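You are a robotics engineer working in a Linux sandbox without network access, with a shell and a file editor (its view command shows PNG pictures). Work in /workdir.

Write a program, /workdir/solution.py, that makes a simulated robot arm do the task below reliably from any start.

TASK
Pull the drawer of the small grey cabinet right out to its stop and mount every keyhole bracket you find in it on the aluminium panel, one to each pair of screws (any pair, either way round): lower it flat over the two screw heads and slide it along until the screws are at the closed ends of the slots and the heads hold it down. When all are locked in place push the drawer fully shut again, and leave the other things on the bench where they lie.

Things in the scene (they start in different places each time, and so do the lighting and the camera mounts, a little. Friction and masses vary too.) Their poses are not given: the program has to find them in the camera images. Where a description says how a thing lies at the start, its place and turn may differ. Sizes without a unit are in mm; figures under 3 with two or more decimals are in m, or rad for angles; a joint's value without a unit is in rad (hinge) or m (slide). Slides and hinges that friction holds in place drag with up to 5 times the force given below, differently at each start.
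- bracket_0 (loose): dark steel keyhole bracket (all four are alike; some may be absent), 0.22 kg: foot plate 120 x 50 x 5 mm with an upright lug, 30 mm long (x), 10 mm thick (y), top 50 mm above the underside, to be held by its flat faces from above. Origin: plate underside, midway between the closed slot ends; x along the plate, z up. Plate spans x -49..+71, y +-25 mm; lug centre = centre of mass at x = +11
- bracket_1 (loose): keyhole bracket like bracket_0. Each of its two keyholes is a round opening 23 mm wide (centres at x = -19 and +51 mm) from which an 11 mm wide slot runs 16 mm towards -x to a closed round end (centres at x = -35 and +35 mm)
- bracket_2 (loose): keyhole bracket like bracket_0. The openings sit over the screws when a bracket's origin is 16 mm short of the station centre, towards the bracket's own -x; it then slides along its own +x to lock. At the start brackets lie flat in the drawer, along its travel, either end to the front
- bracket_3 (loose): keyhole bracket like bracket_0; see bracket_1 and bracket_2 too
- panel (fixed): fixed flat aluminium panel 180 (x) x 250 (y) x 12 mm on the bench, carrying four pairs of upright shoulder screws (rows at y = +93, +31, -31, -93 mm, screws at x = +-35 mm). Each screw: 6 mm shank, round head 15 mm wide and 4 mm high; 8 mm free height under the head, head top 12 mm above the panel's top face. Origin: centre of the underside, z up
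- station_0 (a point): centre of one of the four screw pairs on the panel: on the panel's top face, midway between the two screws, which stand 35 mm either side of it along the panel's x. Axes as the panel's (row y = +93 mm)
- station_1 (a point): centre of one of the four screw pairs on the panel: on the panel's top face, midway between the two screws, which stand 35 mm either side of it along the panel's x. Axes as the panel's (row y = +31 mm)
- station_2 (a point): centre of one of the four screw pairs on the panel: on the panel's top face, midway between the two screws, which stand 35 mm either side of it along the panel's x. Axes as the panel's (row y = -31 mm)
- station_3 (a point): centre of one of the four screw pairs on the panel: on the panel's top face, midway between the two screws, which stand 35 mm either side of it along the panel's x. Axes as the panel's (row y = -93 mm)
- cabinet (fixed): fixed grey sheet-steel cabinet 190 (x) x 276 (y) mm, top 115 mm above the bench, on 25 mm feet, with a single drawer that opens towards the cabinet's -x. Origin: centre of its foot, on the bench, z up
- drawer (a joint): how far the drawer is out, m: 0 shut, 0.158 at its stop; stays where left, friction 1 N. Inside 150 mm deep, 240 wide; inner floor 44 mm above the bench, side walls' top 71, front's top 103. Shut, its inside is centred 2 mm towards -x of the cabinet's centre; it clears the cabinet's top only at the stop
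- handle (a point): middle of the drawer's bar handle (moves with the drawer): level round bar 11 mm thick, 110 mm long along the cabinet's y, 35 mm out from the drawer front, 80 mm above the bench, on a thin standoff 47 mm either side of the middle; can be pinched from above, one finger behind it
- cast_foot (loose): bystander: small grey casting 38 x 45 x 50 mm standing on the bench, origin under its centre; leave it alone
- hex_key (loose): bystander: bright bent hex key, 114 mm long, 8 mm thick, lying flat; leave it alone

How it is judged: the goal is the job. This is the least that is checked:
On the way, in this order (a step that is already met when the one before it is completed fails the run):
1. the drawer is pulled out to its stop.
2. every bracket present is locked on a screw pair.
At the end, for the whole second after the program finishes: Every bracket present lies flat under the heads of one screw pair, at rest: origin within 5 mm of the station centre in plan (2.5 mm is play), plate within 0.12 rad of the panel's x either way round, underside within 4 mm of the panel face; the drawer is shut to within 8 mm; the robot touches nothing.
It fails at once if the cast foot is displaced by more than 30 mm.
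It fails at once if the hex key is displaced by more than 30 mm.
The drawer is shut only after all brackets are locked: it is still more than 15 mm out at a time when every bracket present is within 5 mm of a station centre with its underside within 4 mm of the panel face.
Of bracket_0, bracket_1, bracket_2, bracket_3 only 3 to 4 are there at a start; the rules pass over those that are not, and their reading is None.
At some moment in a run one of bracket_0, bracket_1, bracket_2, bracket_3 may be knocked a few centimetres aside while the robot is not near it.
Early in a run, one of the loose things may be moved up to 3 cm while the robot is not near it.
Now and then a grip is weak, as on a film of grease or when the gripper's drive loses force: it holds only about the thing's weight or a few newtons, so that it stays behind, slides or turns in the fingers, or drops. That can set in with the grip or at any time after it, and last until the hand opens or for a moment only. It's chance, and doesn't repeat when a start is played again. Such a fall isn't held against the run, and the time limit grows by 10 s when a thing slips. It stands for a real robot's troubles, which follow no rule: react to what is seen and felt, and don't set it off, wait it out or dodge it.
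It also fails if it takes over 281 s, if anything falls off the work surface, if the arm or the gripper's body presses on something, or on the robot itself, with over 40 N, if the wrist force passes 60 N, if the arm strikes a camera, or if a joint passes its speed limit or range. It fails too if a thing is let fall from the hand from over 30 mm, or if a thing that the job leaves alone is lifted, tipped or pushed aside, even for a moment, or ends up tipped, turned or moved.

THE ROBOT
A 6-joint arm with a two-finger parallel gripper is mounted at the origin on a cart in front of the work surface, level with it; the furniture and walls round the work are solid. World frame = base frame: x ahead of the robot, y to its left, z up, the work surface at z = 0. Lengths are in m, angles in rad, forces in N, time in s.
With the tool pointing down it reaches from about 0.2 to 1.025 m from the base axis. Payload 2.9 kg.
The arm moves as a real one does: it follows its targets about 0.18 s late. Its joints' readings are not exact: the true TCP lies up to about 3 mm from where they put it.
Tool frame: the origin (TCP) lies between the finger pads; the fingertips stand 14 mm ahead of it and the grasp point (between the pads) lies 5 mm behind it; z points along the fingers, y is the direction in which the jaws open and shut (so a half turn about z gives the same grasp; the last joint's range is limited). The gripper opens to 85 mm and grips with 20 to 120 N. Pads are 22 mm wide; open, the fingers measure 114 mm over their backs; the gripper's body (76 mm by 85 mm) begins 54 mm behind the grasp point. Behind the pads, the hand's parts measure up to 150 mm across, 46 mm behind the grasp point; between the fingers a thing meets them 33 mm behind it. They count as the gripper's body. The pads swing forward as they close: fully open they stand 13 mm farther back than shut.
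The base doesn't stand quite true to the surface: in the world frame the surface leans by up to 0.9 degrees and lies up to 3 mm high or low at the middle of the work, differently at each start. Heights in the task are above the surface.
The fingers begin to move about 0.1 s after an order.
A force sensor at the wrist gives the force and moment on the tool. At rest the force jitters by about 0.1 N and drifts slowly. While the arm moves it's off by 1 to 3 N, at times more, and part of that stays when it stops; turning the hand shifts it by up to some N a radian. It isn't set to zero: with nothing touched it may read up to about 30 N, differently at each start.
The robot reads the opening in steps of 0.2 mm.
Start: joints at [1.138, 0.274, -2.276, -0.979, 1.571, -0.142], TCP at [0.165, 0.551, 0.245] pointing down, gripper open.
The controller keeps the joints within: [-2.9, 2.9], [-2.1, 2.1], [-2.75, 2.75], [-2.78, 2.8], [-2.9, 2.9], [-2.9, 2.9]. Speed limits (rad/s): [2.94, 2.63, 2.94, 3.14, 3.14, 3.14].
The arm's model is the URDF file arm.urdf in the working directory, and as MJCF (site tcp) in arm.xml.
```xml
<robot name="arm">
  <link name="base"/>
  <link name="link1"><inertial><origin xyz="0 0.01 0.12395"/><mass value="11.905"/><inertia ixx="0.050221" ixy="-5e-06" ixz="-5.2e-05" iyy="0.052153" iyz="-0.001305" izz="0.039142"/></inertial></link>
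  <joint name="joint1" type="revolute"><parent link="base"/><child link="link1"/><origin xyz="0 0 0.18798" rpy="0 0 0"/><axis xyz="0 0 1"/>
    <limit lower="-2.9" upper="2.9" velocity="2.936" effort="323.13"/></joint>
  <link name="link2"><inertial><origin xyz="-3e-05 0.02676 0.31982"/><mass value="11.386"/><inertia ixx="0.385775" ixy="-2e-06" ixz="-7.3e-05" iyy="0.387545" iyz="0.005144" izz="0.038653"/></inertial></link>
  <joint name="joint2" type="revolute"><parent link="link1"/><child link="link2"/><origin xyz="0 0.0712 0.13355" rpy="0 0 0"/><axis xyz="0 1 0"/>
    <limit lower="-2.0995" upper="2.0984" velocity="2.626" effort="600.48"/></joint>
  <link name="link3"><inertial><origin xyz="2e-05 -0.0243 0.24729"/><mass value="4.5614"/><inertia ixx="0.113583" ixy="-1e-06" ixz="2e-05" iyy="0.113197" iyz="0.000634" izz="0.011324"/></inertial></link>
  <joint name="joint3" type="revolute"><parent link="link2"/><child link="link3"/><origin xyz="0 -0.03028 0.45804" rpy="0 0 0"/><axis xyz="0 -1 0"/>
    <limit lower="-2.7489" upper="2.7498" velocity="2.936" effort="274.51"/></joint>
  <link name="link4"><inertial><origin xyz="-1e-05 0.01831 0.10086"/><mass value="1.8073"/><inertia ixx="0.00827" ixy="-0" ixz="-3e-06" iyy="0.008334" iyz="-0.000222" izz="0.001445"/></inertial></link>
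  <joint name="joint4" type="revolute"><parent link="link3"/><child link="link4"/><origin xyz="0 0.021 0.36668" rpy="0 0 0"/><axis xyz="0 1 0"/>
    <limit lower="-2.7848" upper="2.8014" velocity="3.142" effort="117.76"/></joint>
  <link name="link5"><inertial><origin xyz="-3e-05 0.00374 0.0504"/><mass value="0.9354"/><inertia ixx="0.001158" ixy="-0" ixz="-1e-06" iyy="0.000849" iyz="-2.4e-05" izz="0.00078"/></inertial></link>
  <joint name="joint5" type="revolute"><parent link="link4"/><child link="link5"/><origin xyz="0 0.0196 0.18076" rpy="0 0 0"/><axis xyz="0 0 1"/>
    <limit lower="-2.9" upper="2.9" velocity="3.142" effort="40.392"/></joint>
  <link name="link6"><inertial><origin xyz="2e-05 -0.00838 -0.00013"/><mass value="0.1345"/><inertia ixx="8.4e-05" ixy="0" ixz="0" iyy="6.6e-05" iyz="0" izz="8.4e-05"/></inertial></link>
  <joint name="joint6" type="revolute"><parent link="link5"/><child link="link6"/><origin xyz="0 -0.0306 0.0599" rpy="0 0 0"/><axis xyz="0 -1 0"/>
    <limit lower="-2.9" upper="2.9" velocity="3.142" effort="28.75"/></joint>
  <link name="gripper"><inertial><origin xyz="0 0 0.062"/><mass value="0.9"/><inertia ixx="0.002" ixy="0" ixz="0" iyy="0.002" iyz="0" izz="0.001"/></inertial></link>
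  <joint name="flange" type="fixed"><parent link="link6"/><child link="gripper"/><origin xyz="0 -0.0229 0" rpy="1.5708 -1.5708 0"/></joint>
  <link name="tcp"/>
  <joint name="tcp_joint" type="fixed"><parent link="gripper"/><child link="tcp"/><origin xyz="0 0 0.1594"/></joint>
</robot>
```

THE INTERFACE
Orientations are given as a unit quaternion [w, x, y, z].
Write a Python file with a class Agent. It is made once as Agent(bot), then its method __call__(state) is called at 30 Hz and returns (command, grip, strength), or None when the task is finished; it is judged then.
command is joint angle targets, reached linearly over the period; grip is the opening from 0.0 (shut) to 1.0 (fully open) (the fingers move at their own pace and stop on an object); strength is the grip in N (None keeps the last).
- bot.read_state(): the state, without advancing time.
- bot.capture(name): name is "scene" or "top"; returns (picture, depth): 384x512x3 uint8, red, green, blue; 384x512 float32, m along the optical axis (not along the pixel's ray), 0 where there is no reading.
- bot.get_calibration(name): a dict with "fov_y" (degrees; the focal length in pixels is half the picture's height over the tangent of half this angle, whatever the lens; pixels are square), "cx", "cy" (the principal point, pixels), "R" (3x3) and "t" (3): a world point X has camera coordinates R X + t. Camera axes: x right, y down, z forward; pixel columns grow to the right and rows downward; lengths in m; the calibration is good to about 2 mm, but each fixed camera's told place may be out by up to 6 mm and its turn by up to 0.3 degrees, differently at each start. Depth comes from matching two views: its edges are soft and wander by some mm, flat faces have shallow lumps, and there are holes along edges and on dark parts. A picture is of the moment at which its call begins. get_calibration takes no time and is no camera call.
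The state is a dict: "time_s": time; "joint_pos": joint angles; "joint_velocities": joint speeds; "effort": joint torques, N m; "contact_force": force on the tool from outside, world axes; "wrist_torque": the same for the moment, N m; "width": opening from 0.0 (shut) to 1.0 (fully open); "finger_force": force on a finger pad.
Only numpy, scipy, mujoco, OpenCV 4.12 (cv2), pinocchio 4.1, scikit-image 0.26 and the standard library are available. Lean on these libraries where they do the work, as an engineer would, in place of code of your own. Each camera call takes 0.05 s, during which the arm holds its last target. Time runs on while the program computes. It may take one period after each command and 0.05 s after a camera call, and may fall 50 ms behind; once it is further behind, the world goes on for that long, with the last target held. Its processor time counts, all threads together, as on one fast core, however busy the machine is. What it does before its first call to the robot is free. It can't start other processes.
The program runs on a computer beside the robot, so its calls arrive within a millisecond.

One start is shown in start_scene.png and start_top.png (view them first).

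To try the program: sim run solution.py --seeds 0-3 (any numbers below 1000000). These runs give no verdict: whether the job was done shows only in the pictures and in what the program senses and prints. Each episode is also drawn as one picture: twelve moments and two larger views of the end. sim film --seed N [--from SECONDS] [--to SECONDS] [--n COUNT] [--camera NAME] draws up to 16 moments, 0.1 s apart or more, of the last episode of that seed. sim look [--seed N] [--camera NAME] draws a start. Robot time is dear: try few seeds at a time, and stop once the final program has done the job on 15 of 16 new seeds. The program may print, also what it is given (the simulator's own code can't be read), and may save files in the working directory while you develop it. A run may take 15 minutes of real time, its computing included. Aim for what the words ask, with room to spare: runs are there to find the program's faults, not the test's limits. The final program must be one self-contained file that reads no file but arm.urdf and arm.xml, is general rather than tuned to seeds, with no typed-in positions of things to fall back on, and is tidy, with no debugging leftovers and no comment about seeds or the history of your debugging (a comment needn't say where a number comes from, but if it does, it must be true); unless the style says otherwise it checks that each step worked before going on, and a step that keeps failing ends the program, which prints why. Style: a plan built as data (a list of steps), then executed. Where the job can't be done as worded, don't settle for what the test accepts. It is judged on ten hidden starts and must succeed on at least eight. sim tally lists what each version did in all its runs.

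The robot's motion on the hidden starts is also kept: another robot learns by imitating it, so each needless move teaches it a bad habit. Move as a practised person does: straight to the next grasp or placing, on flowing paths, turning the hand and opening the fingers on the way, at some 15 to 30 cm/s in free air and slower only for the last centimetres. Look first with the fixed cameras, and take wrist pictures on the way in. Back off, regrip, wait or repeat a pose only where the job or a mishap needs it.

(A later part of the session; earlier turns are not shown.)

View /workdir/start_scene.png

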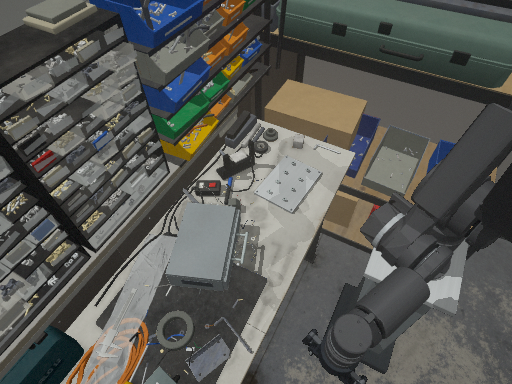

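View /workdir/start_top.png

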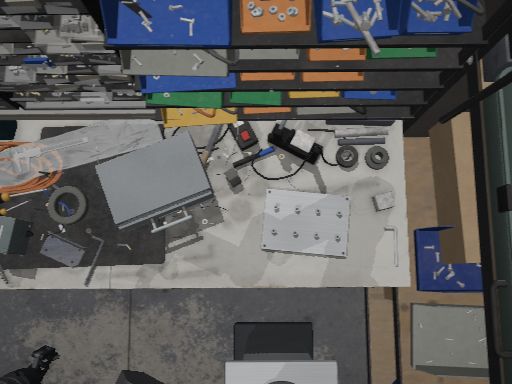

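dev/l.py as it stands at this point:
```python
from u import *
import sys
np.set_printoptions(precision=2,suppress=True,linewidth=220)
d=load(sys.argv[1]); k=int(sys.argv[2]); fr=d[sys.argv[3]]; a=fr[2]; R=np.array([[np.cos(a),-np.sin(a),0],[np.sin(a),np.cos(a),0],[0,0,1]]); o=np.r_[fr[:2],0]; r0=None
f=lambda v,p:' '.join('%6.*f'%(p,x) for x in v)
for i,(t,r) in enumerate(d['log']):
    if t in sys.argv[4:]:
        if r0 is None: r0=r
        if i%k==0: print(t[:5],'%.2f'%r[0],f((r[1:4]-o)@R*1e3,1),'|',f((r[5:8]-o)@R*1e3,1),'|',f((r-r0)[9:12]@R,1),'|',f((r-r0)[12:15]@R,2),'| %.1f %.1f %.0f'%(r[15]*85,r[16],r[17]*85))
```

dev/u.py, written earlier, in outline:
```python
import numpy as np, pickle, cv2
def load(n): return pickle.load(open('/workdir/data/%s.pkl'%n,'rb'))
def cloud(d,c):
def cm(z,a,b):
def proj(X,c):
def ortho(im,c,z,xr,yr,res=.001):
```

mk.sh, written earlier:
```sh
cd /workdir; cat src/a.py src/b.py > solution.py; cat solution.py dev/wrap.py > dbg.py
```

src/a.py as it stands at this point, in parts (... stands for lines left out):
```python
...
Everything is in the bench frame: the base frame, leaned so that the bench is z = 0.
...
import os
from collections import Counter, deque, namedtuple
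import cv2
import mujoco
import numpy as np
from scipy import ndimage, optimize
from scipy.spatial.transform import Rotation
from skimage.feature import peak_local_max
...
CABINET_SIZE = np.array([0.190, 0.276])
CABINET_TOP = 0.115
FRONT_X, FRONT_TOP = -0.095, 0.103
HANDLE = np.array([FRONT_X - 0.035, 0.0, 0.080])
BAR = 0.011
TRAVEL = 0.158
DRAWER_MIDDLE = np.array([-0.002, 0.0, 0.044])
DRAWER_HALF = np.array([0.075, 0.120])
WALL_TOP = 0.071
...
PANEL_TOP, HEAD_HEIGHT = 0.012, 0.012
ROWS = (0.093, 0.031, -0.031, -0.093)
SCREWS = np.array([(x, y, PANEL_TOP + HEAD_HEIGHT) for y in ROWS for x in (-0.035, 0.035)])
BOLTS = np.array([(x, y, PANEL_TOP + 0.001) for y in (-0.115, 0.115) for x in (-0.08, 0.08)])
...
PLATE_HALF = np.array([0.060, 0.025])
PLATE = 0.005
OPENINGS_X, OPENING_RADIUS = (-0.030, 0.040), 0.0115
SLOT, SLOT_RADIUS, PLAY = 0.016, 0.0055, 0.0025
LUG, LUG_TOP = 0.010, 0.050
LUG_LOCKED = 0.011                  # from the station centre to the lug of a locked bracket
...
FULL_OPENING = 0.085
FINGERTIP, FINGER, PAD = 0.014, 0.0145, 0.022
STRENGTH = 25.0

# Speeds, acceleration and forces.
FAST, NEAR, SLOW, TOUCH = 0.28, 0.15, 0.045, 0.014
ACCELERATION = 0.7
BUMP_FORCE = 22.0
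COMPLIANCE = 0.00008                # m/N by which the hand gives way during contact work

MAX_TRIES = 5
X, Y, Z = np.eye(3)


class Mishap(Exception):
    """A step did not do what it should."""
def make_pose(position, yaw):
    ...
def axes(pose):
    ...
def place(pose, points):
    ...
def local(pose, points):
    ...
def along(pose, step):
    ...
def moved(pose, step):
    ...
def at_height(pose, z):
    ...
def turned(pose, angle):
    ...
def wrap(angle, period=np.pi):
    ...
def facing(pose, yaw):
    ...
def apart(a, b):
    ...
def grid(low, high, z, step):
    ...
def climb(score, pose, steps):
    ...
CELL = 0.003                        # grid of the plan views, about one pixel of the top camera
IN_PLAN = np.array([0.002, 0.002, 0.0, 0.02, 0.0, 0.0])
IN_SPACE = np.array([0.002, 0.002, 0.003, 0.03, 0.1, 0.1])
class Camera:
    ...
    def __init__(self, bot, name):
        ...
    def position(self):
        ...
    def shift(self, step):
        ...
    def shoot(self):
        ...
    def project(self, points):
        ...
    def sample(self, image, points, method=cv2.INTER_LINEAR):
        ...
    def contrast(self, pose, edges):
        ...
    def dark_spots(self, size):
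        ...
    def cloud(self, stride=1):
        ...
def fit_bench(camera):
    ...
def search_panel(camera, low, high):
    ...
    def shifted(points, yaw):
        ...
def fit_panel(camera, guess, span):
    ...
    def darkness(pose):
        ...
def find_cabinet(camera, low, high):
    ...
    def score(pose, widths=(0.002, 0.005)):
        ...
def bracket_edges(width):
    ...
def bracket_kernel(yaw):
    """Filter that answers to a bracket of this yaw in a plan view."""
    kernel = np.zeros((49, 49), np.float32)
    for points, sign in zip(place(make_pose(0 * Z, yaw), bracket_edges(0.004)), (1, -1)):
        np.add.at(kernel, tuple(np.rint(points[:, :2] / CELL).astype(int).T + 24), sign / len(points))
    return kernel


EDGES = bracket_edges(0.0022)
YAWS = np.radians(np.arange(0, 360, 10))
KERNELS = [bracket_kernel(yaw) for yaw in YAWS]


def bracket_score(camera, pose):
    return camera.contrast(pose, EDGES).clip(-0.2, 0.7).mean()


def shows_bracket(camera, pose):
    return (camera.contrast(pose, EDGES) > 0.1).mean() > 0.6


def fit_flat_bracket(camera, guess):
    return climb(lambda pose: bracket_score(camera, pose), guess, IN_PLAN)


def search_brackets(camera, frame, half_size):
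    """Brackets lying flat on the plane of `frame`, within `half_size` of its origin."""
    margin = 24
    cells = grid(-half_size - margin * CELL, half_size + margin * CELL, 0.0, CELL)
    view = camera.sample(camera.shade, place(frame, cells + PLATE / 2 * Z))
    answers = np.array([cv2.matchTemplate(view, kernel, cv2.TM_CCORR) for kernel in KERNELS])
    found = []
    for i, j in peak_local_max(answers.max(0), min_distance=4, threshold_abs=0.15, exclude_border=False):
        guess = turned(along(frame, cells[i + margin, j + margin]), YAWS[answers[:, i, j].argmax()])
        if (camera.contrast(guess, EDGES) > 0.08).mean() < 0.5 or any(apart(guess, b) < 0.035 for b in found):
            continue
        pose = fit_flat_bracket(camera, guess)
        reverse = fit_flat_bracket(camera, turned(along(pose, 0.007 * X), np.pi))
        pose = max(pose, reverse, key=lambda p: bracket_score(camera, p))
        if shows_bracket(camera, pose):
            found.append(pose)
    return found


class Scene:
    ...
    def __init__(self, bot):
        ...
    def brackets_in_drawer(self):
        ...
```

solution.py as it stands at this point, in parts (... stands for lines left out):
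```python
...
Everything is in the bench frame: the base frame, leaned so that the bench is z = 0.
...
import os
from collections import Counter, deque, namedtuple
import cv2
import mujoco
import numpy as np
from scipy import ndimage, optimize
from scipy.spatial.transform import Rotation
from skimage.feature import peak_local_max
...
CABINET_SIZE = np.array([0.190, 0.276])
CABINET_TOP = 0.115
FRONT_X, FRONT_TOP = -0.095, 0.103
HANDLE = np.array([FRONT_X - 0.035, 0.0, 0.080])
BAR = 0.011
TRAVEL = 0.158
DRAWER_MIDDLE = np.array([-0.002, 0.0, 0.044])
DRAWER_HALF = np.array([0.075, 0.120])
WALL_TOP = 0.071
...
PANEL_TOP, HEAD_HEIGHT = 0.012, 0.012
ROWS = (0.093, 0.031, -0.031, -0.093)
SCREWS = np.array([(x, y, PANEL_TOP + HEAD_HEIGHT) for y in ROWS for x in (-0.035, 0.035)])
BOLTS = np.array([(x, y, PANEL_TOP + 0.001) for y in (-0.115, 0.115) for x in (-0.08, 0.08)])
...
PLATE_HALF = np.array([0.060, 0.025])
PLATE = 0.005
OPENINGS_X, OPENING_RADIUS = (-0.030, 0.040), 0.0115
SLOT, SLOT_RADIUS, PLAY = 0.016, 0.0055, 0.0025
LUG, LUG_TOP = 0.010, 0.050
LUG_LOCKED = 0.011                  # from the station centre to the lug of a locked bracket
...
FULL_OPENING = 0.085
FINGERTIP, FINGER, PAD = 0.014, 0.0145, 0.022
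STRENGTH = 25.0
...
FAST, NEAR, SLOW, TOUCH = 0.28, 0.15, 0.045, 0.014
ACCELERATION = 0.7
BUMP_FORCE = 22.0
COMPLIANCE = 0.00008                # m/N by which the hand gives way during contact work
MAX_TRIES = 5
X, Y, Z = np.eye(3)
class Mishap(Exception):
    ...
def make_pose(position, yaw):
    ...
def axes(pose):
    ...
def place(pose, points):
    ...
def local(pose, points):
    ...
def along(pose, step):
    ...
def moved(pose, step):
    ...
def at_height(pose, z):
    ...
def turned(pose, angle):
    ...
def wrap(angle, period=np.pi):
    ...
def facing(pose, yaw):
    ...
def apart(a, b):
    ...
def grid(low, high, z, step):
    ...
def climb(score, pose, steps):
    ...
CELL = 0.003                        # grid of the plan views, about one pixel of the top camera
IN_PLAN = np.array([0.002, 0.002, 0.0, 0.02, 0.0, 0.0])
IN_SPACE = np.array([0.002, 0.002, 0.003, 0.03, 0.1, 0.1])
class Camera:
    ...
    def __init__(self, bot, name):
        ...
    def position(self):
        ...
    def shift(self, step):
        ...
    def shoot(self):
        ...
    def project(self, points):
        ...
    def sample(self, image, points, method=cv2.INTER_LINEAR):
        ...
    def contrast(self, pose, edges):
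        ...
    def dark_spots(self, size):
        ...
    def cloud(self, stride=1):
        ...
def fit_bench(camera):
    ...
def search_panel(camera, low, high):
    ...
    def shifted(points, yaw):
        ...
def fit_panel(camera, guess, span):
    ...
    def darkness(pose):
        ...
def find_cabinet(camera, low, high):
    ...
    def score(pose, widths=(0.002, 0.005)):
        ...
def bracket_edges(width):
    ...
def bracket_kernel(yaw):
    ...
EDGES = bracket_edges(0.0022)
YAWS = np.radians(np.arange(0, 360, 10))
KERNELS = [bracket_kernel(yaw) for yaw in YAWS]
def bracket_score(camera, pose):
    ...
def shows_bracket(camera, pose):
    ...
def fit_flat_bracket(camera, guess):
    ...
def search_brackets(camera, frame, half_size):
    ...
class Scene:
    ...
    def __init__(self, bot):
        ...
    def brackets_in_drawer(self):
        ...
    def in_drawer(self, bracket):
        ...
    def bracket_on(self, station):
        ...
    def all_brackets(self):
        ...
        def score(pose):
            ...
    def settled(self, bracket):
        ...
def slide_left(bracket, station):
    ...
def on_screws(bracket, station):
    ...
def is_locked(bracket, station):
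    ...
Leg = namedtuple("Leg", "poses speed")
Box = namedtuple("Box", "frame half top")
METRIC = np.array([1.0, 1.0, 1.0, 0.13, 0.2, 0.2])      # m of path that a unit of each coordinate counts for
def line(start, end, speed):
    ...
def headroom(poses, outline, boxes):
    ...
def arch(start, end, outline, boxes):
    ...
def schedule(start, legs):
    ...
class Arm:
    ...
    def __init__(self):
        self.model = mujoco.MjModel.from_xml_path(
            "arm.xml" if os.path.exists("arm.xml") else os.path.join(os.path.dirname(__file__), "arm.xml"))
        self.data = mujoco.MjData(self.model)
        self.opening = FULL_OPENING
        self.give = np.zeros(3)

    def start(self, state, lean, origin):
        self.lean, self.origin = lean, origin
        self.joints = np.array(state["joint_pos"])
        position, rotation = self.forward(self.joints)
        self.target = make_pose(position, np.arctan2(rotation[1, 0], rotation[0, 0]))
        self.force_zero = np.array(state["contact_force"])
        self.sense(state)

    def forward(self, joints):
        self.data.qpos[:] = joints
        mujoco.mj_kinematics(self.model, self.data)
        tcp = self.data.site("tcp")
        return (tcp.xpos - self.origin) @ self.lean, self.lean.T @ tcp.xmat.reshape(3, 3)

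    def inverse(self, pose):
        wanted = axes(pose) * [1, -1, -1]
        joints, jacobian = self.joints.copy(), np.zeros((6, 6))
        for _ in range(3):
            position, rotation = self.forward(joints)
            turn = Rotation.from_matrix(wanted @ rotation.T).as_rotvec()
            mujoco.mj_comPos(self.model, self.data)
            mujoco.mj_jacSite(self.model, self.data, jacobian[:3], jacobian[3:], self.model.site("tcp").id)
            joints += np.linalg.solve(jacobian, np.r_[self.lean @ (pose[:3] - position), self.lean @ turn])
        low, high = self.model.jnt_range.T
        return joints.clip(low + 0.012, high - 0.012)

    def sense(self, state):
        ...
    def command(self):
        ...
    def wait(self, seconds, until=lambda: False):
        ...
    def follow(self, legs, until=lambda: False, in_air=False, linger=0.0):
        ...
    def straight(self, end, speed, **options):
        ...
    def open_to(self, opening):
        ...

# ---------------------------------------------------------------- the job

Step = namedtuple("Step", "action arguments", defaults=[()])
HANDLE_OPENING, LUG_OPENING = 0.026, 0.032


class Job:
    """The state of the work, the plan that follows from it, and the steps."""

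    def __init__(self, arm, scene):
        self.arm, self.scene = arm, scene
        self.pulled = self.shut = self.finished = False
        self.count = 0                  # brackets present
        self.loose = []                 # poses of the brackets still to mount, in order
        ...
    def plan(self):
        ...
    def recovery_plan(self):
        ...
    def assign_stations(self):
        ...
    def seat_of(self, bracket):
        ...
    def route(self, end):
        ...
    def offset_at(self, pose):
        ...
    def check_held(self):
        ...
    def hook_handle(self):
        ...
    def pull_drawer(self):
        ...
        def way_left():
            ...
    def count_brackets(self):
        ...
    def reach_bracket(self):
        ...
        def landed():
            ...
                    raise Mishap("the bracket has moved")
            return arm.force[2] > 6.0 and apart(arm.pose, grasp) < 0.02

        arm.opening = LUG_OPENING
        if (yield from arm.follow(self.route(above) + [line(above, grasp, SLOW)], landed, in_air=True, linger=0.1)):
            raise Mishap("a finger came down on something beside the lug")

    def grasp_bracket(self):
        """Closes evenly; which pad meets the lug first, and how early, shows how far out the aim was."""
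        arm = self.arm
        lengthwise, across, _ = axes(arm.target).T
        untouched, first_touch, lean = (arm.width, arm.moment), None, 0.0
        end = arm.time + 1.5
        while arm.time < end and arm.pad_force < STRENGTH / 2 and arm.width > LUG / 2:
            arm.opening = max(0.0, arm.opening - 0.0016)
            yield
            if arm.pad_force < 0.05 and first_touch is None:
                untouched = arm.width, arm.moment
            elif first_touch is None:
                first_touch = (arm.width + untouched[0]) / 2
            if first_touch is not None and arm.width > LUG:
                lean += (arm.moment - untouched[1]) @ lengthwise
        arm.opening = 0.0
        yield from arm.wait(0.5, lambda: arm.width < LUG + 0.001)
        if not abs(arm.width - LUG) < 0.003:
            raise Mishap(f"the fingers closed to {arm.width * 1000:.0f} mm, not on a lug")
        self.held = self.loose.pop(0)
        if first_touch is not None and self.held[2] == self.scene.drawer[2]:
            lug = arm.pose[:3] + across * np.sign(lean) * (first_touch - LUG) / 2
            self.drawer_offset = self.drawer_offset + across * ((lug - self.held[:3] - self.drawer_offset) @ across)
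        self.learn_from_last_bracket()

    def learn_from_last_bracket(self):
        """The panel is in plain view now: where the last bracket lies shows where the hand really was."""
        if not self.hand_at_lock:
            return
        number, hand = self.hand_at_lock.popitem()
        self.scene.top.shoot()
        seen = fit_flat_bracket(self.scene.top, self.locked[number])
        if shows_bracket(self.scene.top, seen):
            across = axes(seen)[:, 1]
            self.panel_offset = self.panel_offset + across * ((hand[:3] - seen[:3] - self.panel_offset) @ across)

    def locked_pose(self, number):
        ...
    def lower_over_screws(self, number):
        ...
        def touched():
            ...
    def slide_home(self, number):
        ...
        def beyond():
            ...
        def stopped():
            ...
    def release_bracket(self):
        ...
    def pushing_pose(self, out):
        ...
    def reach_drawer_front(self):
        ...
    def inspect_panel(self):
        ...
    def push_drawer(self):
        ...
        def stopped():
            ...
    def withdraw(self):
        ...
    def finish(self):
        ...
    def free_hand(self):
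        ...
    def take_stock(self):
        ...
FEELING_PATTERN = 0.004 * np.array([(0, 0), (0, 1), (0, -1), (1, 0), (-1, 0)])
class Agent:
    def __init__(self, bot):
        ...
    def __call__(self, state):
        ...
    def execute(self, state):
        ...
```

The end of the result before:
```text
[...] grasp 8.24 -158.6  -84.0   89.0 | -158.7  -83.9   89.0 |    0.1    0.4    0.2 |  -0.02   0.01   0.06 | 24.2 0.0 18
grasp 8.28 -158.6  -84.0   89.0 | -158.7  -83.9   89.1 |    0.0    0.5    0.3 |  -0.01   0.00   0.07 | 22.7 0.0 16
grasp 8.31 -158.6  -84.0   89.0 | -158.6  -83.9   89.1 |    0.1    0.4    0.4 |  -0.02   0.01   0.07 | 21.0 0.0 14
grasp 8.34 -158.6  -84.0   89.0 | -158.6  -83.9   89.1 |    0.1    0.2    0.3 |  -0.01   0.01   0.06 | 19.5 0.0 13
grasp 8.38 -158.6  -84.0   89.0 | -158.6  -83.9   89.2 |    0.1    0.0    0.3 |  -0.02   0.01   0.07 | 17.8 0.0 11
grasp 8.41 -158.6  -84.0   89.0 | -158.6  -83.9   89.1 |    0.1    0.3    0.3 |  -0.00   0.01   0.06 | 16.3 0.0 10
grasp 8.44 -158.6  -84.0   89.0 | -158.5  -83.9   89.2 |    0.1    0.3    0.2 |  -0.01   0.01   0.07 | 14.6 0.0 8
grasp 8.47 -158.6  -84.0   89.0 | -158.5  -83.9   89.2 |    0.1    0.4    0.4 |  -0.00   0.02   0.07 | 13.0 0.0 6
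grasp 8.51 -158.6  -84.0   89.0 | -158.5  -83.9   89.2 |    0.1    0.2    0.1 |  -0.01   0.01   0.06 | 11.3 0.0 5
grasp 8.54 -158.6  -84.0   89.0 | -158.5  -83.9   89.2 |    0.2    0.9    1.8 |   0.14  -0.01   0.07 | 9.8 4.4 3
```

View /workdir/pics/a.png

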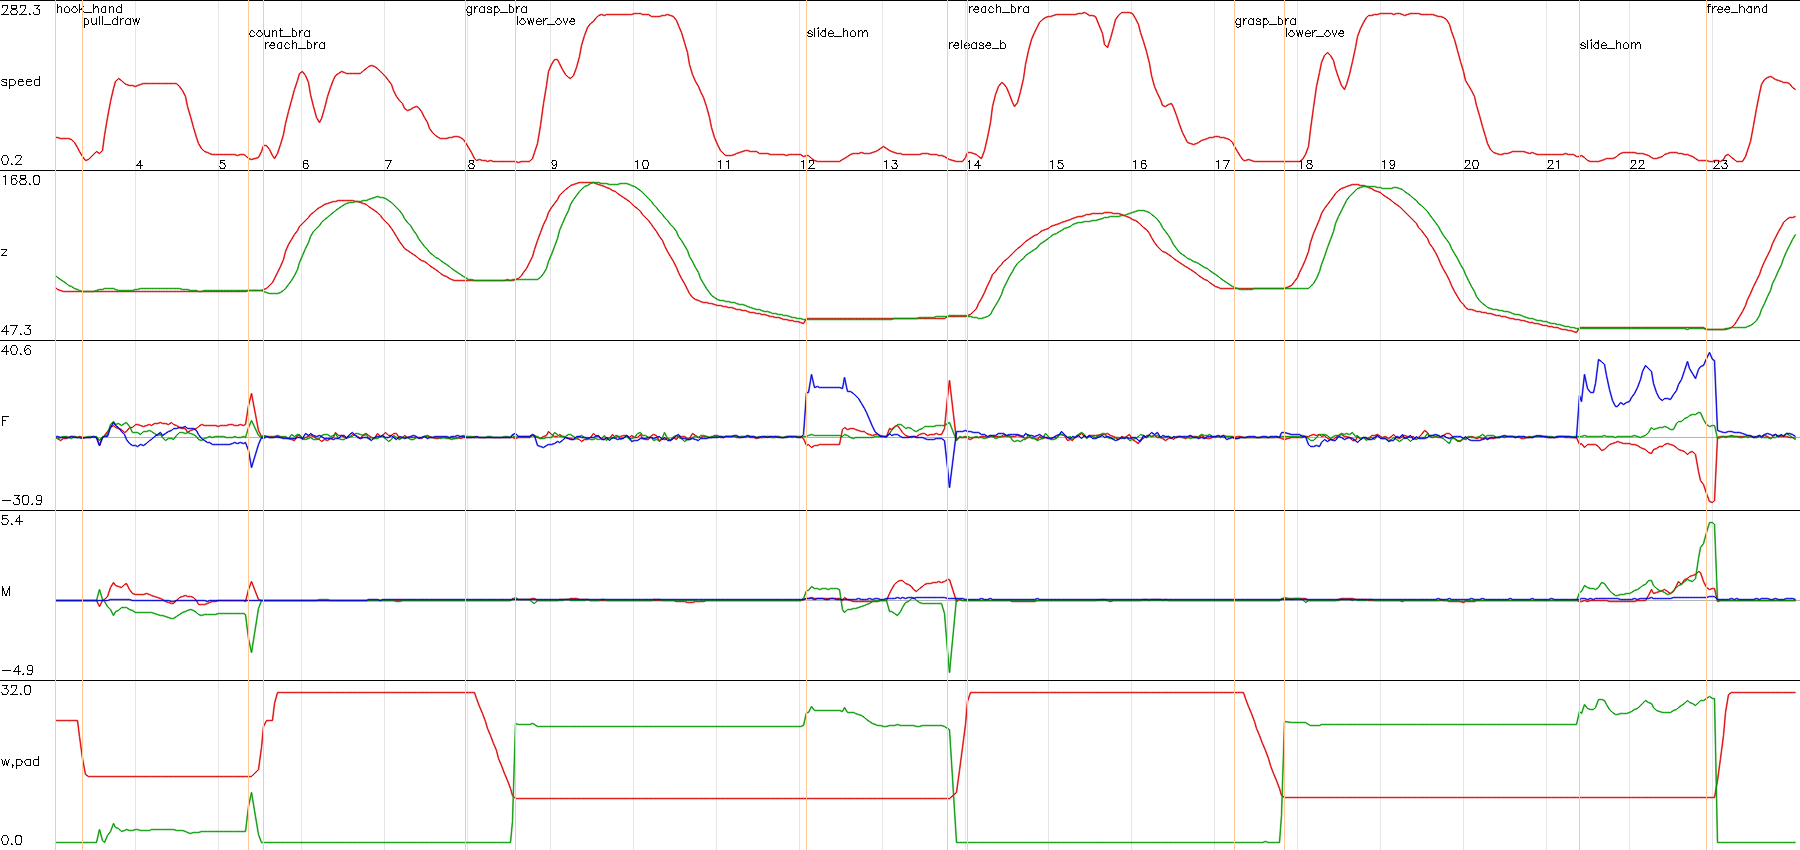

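```bash
cd /workdir; cat > dev/ed.py <<'E'
def sub(fn,*pairs):
    s=open('/workdir/src/'+fn).read()
    for a,b in zip(pairs[::2],pairs[1::2]):
        assert s.count(a)==1,(s.count(a),a); s=s.replace(a,b)
    open('/workdir/src/'+fn,'w').write(s)
def between(fn,a,b,new):
    s=open('/workdir/src/'+fn).read(); i=s.index(a); j=s.index(b,i); open('/workdir/src/'+fn,'w').write(s[:i]+new+s[j:])
E
cd dev; python3 - <<'E'
from ed import *
sub('a.py',"COMPLIANCE = 0.00008                # m/N by which the hand gives way during contact work\n",
"FIRM_FORCE = 15.0                   # above this no joint is sent further into the contact\nCOMPLIANCE = np.array([0.3, 0.2, 0.3, 0.8, 1.0, 0.0]) / 1000    # rad per N m by which the joints give way\n")
between('b.py',"    def inverse(","    def wait(",'''    def jacobian(self):
        """Of the TCP, in the bench frame, at the joints last given to `forward`."""
        linear, angular = np.zeros((2, 3, 6))
        mujoco.mj_comPos(self.model, self.data)
        mujoco.mj_jacSite(self.model, self.data, linear, angular, self.model.site("tcp").id)
        return np.vstack([self.lean.T @ linear, self.lean.T @ angular])

    def inverse(self, pose, joints):
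        wanted = axes(pose) * [1, -1, -1]
        for _ in range(3):
            position, rotation = self.forward(joints)
            error = np.r_[pose[:3] - position, Rotation.from_matrix(wanted @ rotation.T).as_rotvec()]
            joints = joints + np.linalg.solve(self.jacobian(), error)
        return joints

    def sense(self, state):
        self.time = state["time_s"]
        self.joints = np.array(state["joint_pos"])
        self.pose = np.r_[self.forward(self.joints)[0], self.target[3:]]
        self.force = state["contact_force"] - self.force_zero
        self.moment = np.array(state["wrist_torque"])
        self.width = state["width"] * FULL_OPENING
        self.pad_force = state["finger_force"]

    def command(self):
        """Gives way joint by joint: the joints stick unequally, so a straight retreat can first press harder."""
        self.joint_target = self.inverse(self.target, self.joint_target)
        load = (self.force - self.force.clip(-3.0, 3.0)) @ self.jacobian()[:3]
        self.give += 0.6 * (COMPLIANCE * load - self.give)
        joints = self.joint_target
        if np.linalg.norm(self.force) > FIRM_FORCE:
            joints = np.where((joints - self.joints) * load < 0, self.joints, joints)
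        low, high = self.model.jnt_range.T
        return (joints + self.give).clip(low + 0.012, high - 0.012), self.opening / FULL_OPENING, STRENGTH

''')
sub('b.py',"self.give = np.zeros(3)","self.give = np.zeros(6)",'''        self.joints = np.array(state["joint_pos"])
        position, rotation = self.forward(self.joints)''','''        self.joint_target = np.array(state["joint_pos"])
        position, rotation = self.forward(self.joint_target)''')
E
cd ..; sh dev/mk.sh; cp dbg.py dev/e3.py; cat >> dev/e3.py <<'E'
def sweep(self,n):
    a=self.arm
    for w in list(np.arange(8,10.5,.2))+list(np.arange(10.2,8.5,-.2))+[0,9.6,0,9.8,0,9.4]:
        a.opening=w/1e3; o=[]
        for _ in range(10): yield; o.append(a.pad_force)
        print('%.1f w%.1f'%(w,a.width*1e3),np.array(o),a.force)
    raise Mishap('end')
Job.lower_over_screws=sweep; MAX_TRIES=1
E
sim run dev/e3.py --seeds 0;  python3 dev/l.py r89359 1 cab push_drawer withdraw free_hand| awk '($2>49.7)'; python3 dev/l.py r89359 1 cab grasp_bracket | awk '$(NF-2)<19'
```

```text
seed 0: stopped at 5.58 s: the program stopped with an error, or used up its computing time (5.58 s, 0.1 s of it while the program computed)
  peaks (forces smoothed over 0.04 s; joint_speed as a share of its limit): {'wrist_N': 24.99, 'joint_speed': 0.26}
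  printed:
    Traceback (most recent call last):
      File "/workdir/dev/e3.py", line 959, in __call__
        try: r=super().__call__(st)
               ~~~~~~~~~~~~~~~~^^^^
      File "/workdir/dev/e3.py", line 887, in __call__
        next(self.work)
        ~~~~^^^^^^^^^^^
      File "/workdir/dev/e3.py", line 901, in execute
        steps = steps or deque(job.plan())
                               ~~~~~~~~^^
      File "/workdir/dev/e3.py", line 581, in plan
        for number, seated in self.assign_stations():
                              ~~~~~~~~~~~~~~~~~~~~^^
      File "/workdir/dev/e3.py", line 596, in assign_stations
        return [(free.pop(), False) if seat is None else (seat, True) for seat in seats]
                 ~~~~~~~~^^
    IndexError: pop from empty list
      [5.4 pull_drawer] doff [-1.5 -0.4 -0. ] poff None w 14.0
      [5.6 count_brackets] locked [] loose [[542, 234, 44, 196, 0, 0], [457, 282, 44, 365, 0, 0], [526, 293, 44, 13, 0, 0], [516, 347, 44, 194, 0, 0], [491, 404, 44, 14, 0, 0]]
      r27292 {'pull_drawer': 16, 'count_brackets': 24} q3min -2.637
seed 0 drawn, picture: /workdir/pics/film_11_0.png
1 run
grasp 8.38 -158.6  -84.0   89.0 | -158.6  -83.9   89.2 |    0.1   -0.8    0.2 |  -0.01  -0.00  -0.00 | 17.8 0.0 11
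grasp 8.41 -158.6  -84.0   89.0 | -158.6  -83.9   89.1 |    0.2   -0.5    0.2 |   0.01   0.00  -0.01 | 16.3 0.0 10
grasp 8.44 -158.6  -84.0   89.0 | -158.5  -83.9   89.2 |    0.2   -0.5    0.1 |   0.00  -0.00  -0.00 | 14.6 0.0 8
grasp 8.47 -158.6  -84.0   89.0 | -158.5  -83.9   89.2 |    0.1   -0.4    0.3 |   0.01   0.01  -0.01 | 13.0 0.0 6
grasp 8.51 -158.6  -84.0   89.0 | -158.5  -83.9   89.2 |    0.1   -0.6    0.0 |   0.00   0.00  -0.01 | 11.3 0.0 5
grasp 8.54 -158.6  -84.0   89.0 | -158.5  -83.9   89.2 |    0.2    0.1    1.7 |   0.15  -0.02  -0.00 | 9.8 4.4 3
grasp 17.64 -155.2  -28.2   82.0 | -155.2  -28.2   82.0 |    0.0   -0.8    0.4 |  -0.00  -0.00   0.01 | 17.8 0.0 11
grasp 17.68 -155.2  -28.2   82.0 | -155.1  -28.2   82.1 |   -0.0   -0.5    0.6 |   0.03  -0.00  -0.00 | 16.3 0.0 10
grasp 17.71 -155.2  -28.2   82.0 | -155.2  -28.2   82.1 |    0.1   -0.5    0.4 |   0.00  -0.00  -0.00 | 14.6 0.0 8
grasp 17.74 -155.2  -28.2   82.0 | -155.1  -28.2   82.1 |    0.0   -0.3    0.6 |   0.02  -0.01  -0.00 | 13.0 0.0 6
grasp 17.77 -155.2  -28.2   82.0 | -155.2  -28.2   82.1 |    0.1   -0.5    0.4 |  -0.00  -0.00   0.00 | 11.3 0.0 5
grasp 17.81 -155.2  -28.2   82.0 | -155.1  -28.2   82.1 |   -0.0    0.0    2.8 |   0.17   0.00  -0.01 | 9.8 5.7 3
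grasp 29.07 -153.8   28.8   82.0 | -154.0   29.7   82.1 |    0.2   -0.6    0.7 |   0.02  -0.00  -0.01 | 17.8 0.0 11
grasp 29.10 -153.8   28.8   82.0 | -154.0   29.7   82.1 |    0.1   -0.7    0.6 |  -0.01  -0.01  -0.00 | 16.3 0.0 10
grasp 29.13 -153.8   28.8   82.0 | -154.0   29.7   82.1 |   -0.0   -0.4    0.6 |   0.00   0.01  -0.02 | 14.6 0.0 8
grasp 29.17 -153.8   28.8   82.0 | -154.0   29.7   82.1 |    0.0   -0.2    0.7 |   0.03   0.01  -0.01 | 13.0 0.0 6
grasp 29.20 -153.8   28.8   82.0 | -154.0   29.6   82.1 |   -0.1   -0.4    0.4 |   0.02  -0.00   0.00 | 11.3 0.0 5
grasp 29.23 -153.8   28.8   82.0 | -153.9   29.4   82.1 |   -0.6    0.4    2.9 |   0.27   0.07   0.00 | 9.8 6.0 3
grasp 38.20 -149.7   85.0   89.0 | -149.8   85.0   89.0 |   -0.4   -0.4    0.3 |   0.01  -0.01  -0.01 | 17.8 0.0 11
grasp 38.23 -149.7   85.0   89.0 | -149.8   85.0   89.0 |   -0.4   -0.5    0.1 |   0.00  -0.00  -0.00 | 16.3 0.0 10
grasp 38.27 -149.7   85.0   89.0 | -149.7   85.1   89.1 |   -0.5   -0.4    0.3 |   0.02  -0.01  -0.01 | 14.6 0.0 8
grasp 38.30 -149.7   85.0   89.0 | -149.8   85.0   89.0 |   -0.3   -0.5    0.2 |   0.01   0.01  -0.01 | 13.0 0.0 6
grasp 38.33 -149.7   85.0   89.0 | -149.7   85.1   89.1 |   -0.3   -0.3    0.3 |   0.03  -0.00  -0.00 | 11.3 0.0 5
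grasp 38.37 -149.7   85.0   89.0 | -149.7   85.0   89.1 |   -0.6    0.8   -0.1 |   0.27   0.04  -0.01 | 9.8 4.6 3
```

```bash
cd /workdir; cat > dev/g.py <<'E'
from u import *
import sys,itertools
np.set_printoptions(precision=2,suppress=True,linewidth=220)
d=load(sys.argv[1]); print(list(d['pics']))
for k,g in itertools.groupby(d['log'],lambda x:x[0]):
    if k=='grasp_bracket':
        L=np.array([r for _,r in g]); a=L[0,4]; print('w',(L[:,15]*85).round(1)); print('pad',L[:,16]); M=L[:,12:14]@[np.cos(a),np.sin(a)]; print('M',((M-M[2:8].mean())*1e3).round()); print('F',L[:,9:11]@[-np.sin(a),np.cos(a)])
E
python3 dev/g.py r89359; python3 - <<'E'
import sys; sys.path.insert(0,'/workdir/dev')
from u import *
d=load('r89359'); e=load('r27292'); ks=list(d['pics']); k=[x for x in ks if 17<float(x)<18][0]; k0=ks[ks.index(k)-1]; k2=[x for x in ks if 38<float(x)<39][0]
c=lambda p:p['top'][0][180:300,110:260,::-1]
cv2.imwrite('/workdir/pics/a.png',cv2.resize(np.vstack([np.hstack([c(d['pics'][k0]),c(d['pics'][k])]),np.hstack([c(d['pics'][k2]),c(list(e['pics'].values())[-1])])]),None,fx=6,fy=6,interpolation=cv2.INTER_CUBIC))
E
```

View /workdir/pics/a.png

```text
['0.0', '5.4', '13.8', '15.6', '17.8', '25.8', '26.9', '34.5', '36.3', '38.4']
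w [32.  32.  32.  32.  30.6 28.9 27.4 25.7 24.2 22.7 21.  19.5 17.8 16.3 14.6 13.  11.3  9.8]
pad [0.   0.   0.   0.   0.   0.   0.   0.   0.   0.   0.   0.   0.   0.   0.   0.   0.   4.44]
M [ -6.  -4.   9.  -3.   4.   0. -10.   1.  -7.   1. -16.  -1. -12.   8.  -2.   7.  -6. 145.]
F [ 0.55  0.14  0.15 -0.03  0.    0.09 -0.13 -0.02  0.1   0.25  0.09 -0.04 -0.22  0.05  0.09  0.19 -0.04  0.68]
w [32.  32.  32.  32.  30.6 28.9 27.4 25.7 24.2 22.7 21.  19.5 17.8 16.3 14.6 13.  11.3  9.8]
pad [0.   0.   0.   0.   0.   0.   0.   0.   0.   0.   0.   0.   0.   0.   0.   0.   0.   5.68]
M [-14.  -8.  -7.  -2.   4.  15.  -8.  -2.  -7.  -3.  -7.  -2. -10.  16.  -4.  12. -12. 163.]
F [-0.53 -0.76 -0.27 -0.11 -0.3  -0.1   0.07 -0.08 -0.08 -0.02  0.07 -0.01 -0.23  0.03  0.01  0.23  0.01  0.56]
w [32.  32.  32.  32.  30.6 28.9 27.4 25.7 24.2 22.7 21.  19.5 17.8 16.3 14.6 13.  11.3  9.8]
pad [0.   0.   0.   0.   0.   0.   0.   0.   0.   0.   0.   0.   0.   0.   0.   0.   0.   5.97]
M [  1.   3.  -1.  -4.   7.  -2.  -2.   2.  -2.   4.  13.   3.  13.  -9.   1.  31.  16. 269.]
F [-0.3   0.55 -0.11  0.03  0.15  0.24  0.28  0.16  0.01 -0.09 -0.04 -0.13 -0.   -0.1   0.14  0.36  0.19  0.93]
w [32.  32.  32.  32.  30.6 28.9 27.4 25.7 24.2 22.7 21.  19.5 17.8 16.3 14.6 13.  11.3  9.8]
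pad [0.   0.   0.   0.   0.   0.   0.   0.   0.   0.   0.   0.   0.   0.   0.   0.   0.   4.59]
M [  4.  -8.   1.   1.   4.   1.  -5.  -2.   4.   3.   9.  -4.   7.  -4.  14.   1.  21. 264.]
F [ 0.23 -0.19  0.23  0.21  0.46  0.25  0.28  0.17  0.14  0.3   0.22  0.14  0.13  0.06  0.17  0.07  0.3   1.33]
```

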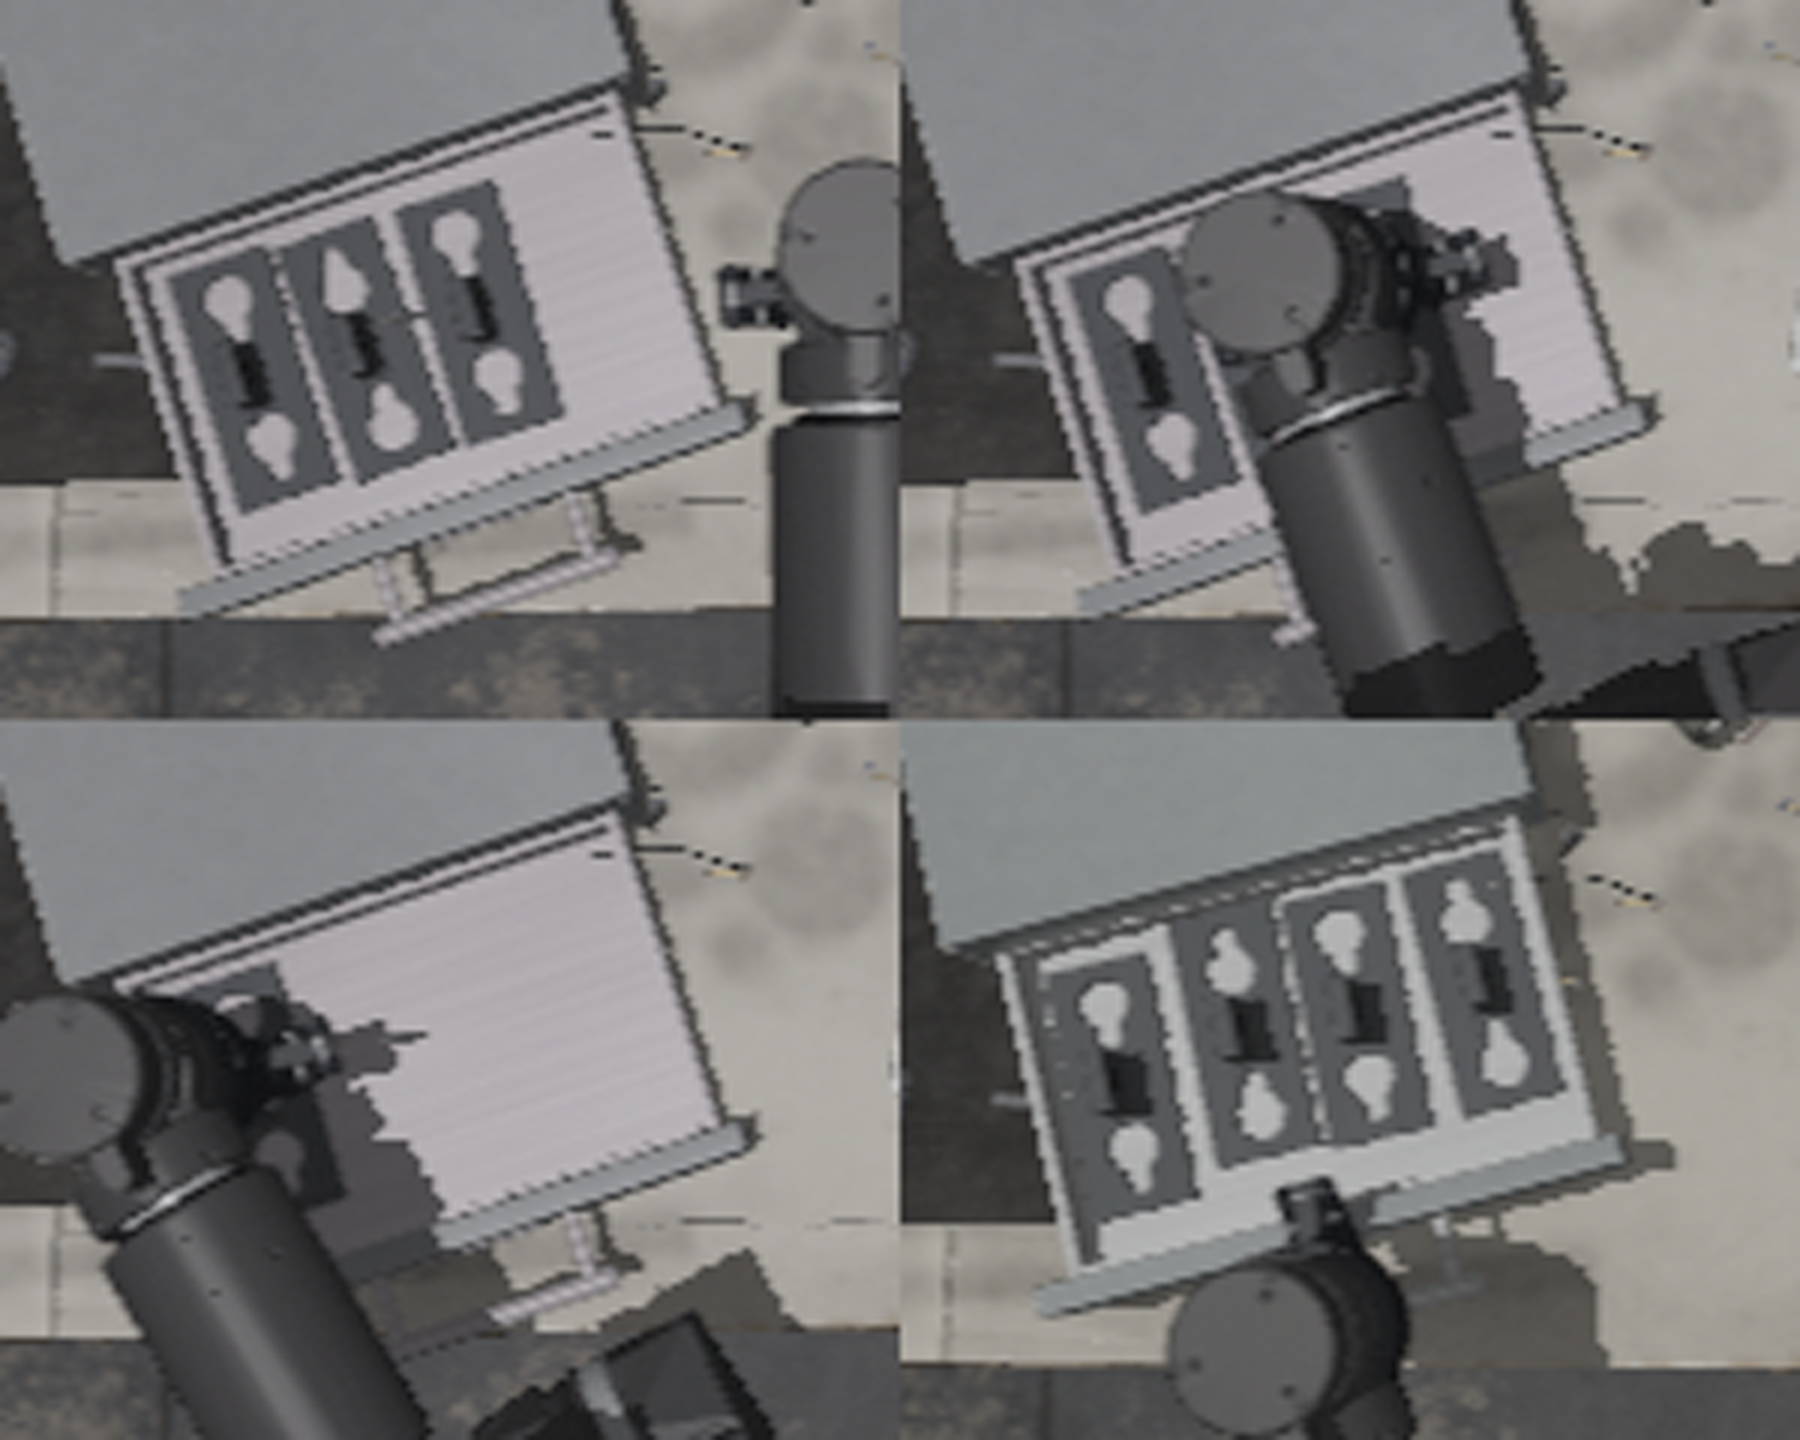

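```bash
cd /workdir/dev; python3 - <<'E'
from ed import *
between('a.py',"def shows_bracket","def fit_flat",'''def shows_bracket(camera, pose, share=0.55):
    """Whether that share of each keyhole's rim, and of the outline, is there in the picture."""
    seen = camera.contrast(pose, EDGES) > 0.08
    return all(part.mean() > share for part in np.split(seen, [KEYHOLE_EDGES, 2 * KEYHOLE_EDGES]))


def overlap(a, b):
    """Whether the two plates would cover much of the same ground."""
    points = place(a, grid(-0.9 * PLATE_HALF, 0.9 * PLATE_HALF, 0.0, 0.009))
    return (abs(local(b, points)[..., :2]) < PLATE_HALF).all(-1).mean() > 0.3


''')
sub('a.py',"EDGES = bracket_edges(0.0022)\n","EDGES = bracket_edges(0.0022)\nKEYHOLE_EDGES = 22 + 9\n",
"(camera.contrast(guess, EDGES) > 0.08).mean() < 0.5 or any(apart(guess, b) < 0.035 for b in found)","not shows_bracket(camera, guess, 0.35) or any(overlap(guess, other) for other in found)")
between('b.py',"    def grasp_bracket","    def learn_from_last",'''    def grasp_bracket(self):
        """The fingers centre the lug; how far that moves the first bracket shows how far out the aim is."""
        arm, side, bracket = self.arm, self.scene.side, self.loose[0]
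        learning = self.panel_offset is None and bracket[2] == self.scene.drawer[2]
        arm.opening = 0.0
        yield
        if learning:
            side.shoot()
            before = track_bracket(side, bracket)
        self.learn_from_last_bracket()
        yield from arm.wait(0.8, lambda: arm.width < LUG)
        yield
        if not abs(arm.width - LUG) < 0.002:
            raise Mishap(f"the fingers closed to {arm.width * 1000:.0f} mm, not on a lug")
        self.held = self.loose.pop(0)
        if learning:
            side.shoot()
            after = track_bracket(side, before)
            if shows_bracket(side, after, 0.3):
                self.drawer_offset = corrected(self.drawer_offset, arm.pose, bracket + after - before)

''')
sub('b.py','''            across = axes(seen)[:, 1]
            self.panel_offset = self.panel_offset + across * ((hand[:3] - seen[:3] - self.panel_offset) @ across)
''','''            self.panel_offset = corrected(self.panel_offset, hand, seen)
''','''class Job:
''','''def corrected(offset, hand, bracket):
    """The camera-to-hand offset, given that this bracket was seen midway between the fingers."""
    across = axes(hand)[:, 1]
    return offset + across * ((hand[:3] - bracket[:3] - offset) @ across)


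class Job:
''')
sub('a.py',"def search_brackets",'''def track_bracket(camera, last):
    """A flat bracket that may have been pushed up to a centimetre sideways."""
    guesses = [along(last, y * Y) for y in np.arange(-0.010, 0.011, 0.002)]
    return fit_flat_bracket(camera, max(guesses, key=lambda pose: bracket_score(camera, pose)))


def search_brackets''')
E
cd ..; sh dev/mk.sh; tail -8 dev/e3.py > dev/sw.txt; cat dbg.py dev/sw.txt > dev/e3.py; sim run dev/e3.py --seeds 0
```

```text
seed 0: ran (19.0 s, 0.12 s of it while the program computed)
  peaks (forces smoothed over 0.04 s; joint_speed as a share of its limit): {'wrist_N': 24.98, 'joint_speed': 0.47}
  printed:
      [5.4 pull_drawer] doff [-1.5 -0.4 -0. ] poff None w 14.0
      [5.6 count_brackets] locked [] loose [[542, 234, 44, 196, 0, 0], [527, 293, 44, 13, 0, 0], [517, 347, 44, 193, 0, 0], [493, 404, 44, 13, 0, 0]]
      [8.3 grasp_bracket] doff [-2.2  2.   0. ] poff None w 9.5
    8.0 w9.5 [29.4 29.4 29.4 29.4 29.4 29.4 29.4 29.4 29.4 29.4] [-0.1 -0.3 -0.6]
    8.2 w9.5 [29.4 29.4 29.4 29.4 29.4 29.4 29.4 29.4 29.4 29.4] [-0.1 -0.3 -0.6]
    8.4 w9.5 [29.4 29.4 29.4 29.4 29.4 29.4 29.4 29.4 29.4 29.4] [-0.1 -0.4 -0.6]
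    8.6 w9.5 [29.4 29.4 29.4 29.4 29.4 29.4 29.4 29.4 29.4 29.4] [-0.2 -0.4 -0.6]
    8.8 w9.5 [29.4 29.4 29.4 29.4 29.4 29.4 29.4 29.4 29.4 29.4] [-0.1 -0.3 -0.7]
    9.0 w9.5 [29.4 29.4 29.4 29.4 29.4 29.4 29.4 29.4 29.4 29.4] [-0.2 -0.4 -0.6]
    9.2 w9.5 [29.4 29.4 29.4 29.4 29.4 29.4 29.4 29.4 29.4 29.4] [-0.1 -0.3 -0.6]
    9.4 w9.5 [29.4 29.4 29.4 23.8 23.4 23.3 23.3 23.3 23.3 23.3] [ 0.  -0.6 -1.5]
    9.6 w9.6 [23.3 23.3 23.3 15.5 14.8 14.7 14.7 14.7 14.7 14.7] [-0.1 -0.4 -2.5]
    9.8 w9.8 [14.7 14.7 14.7  6.9  6.2  6.2  6.2  6.2  6.2  6.2] [-0.1 -0.4 -2.8]
    10.0 w10.0 [6.2 6.2 6.2 0.4 0.1 0.1 0.1 0.1 0.1 0.1] [-0.  -0.6 -0.1]
    10.2 w10.2 [0.1 0.1 0.1 0.  0.  0.  0.  0.  0.  0. ] [ 0.1 -0.4  0. ]
    10.4 w10.4 [0. 0. 0. 0. 0. 0. 0. 0. 0. 0.] [ 0.1 -0.4 -0. ]
    10.2 w10.2 [0. 0. 0. 0. 0. 0. 0. 0. 0. 0.] [ 0.  -0.4  0. ]
    10.0 w10.0 [0.  0.  0.  0.  0.1 0.1 0.1 0.1 0.1 0.1] [-0.  -0.5  0. ]
    9.8 w9.8 [0.1 0.1 0.1 4.  4.  4.  4.  4.  4.  4. ] [-0.6 -0.3  1.4]
    9.6 w9.8 [4.  4.  4.  8.9 9.  9.  9.  9.  9.  9. ] [-0.8 -0.4  2.8]
    9.4 w9.6 [ 9.   9.   9.  13.9 14.  14.  14.  14.  14.  14. ] [-1.2 -0.6  4.3]
    9.2 w9.6 [14.  14.  14.  18.4 18.5 18.5 18.5 18.5 18.5 18.5] [ 0.  -0.6 -1. ]
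    9.0 w9.5 [18.5 18.5 18.5 23.4 23.5 23.5 23.5 23.5 23.5 23.5] [-0.6 -0.4  0.1]
    8.8 w9.5 [23.5 23.5 23.5 24.7 24.7 24.7 24.7 24.7 24.7 24.7] [-0.6 -0.3  0.3]
    8.6 w9.5 [24.7 24.7 24.7 24.7 24.7 24.7 24.7 24.7 24.7 24.7] [-0.6 -0.3  0.3]
    0.0 w9.5 [24.7 24.7 24.7 25.3 26.2 26.1 26.3 26.2 26.1 25.9] [-1.8 -0.1  7.8]
    9.6 w9.6 [25.7 25.7 25.6 25.6 21.4 15.8 15.4 15.4 15.4 15.4] [0.  0.5 2.9]
    0.0 w9.5 [15.4 15.4 15.4 26.4 26.4 26.4 26.4 26.4 26.4 26.4] [-1.3  0.1  6.2]
    9.8 w9.8 [25.8 25.2 25.2 25.1 17.6  7.   6.2  6.2  6.2  6.2] [ 0.1 -0.3 -2.9]
    0.0 w9.5 [ 6.2  6.2  6.2 25.7 25.7 25.7 25.7 25.7 25.7 25.7] [ 0.1 -0.3 -2.7]
    9.4 w9.5 [25.7 25.7 25.7 25.7 25.3 24.  23.8 23.8 23.8 23.8] [0.5 0.5 2.4]
    17.7 s, sweep: end.
    Giving up: sweep has failed 1 times.
      r27292 {'pull_drawer': 16, 'count_brackets': 24, 'reach_bracket': 17} q3min -2.637
seed 0 drawn, picture: /workdir/pics/film_12_0.png
1 run
```

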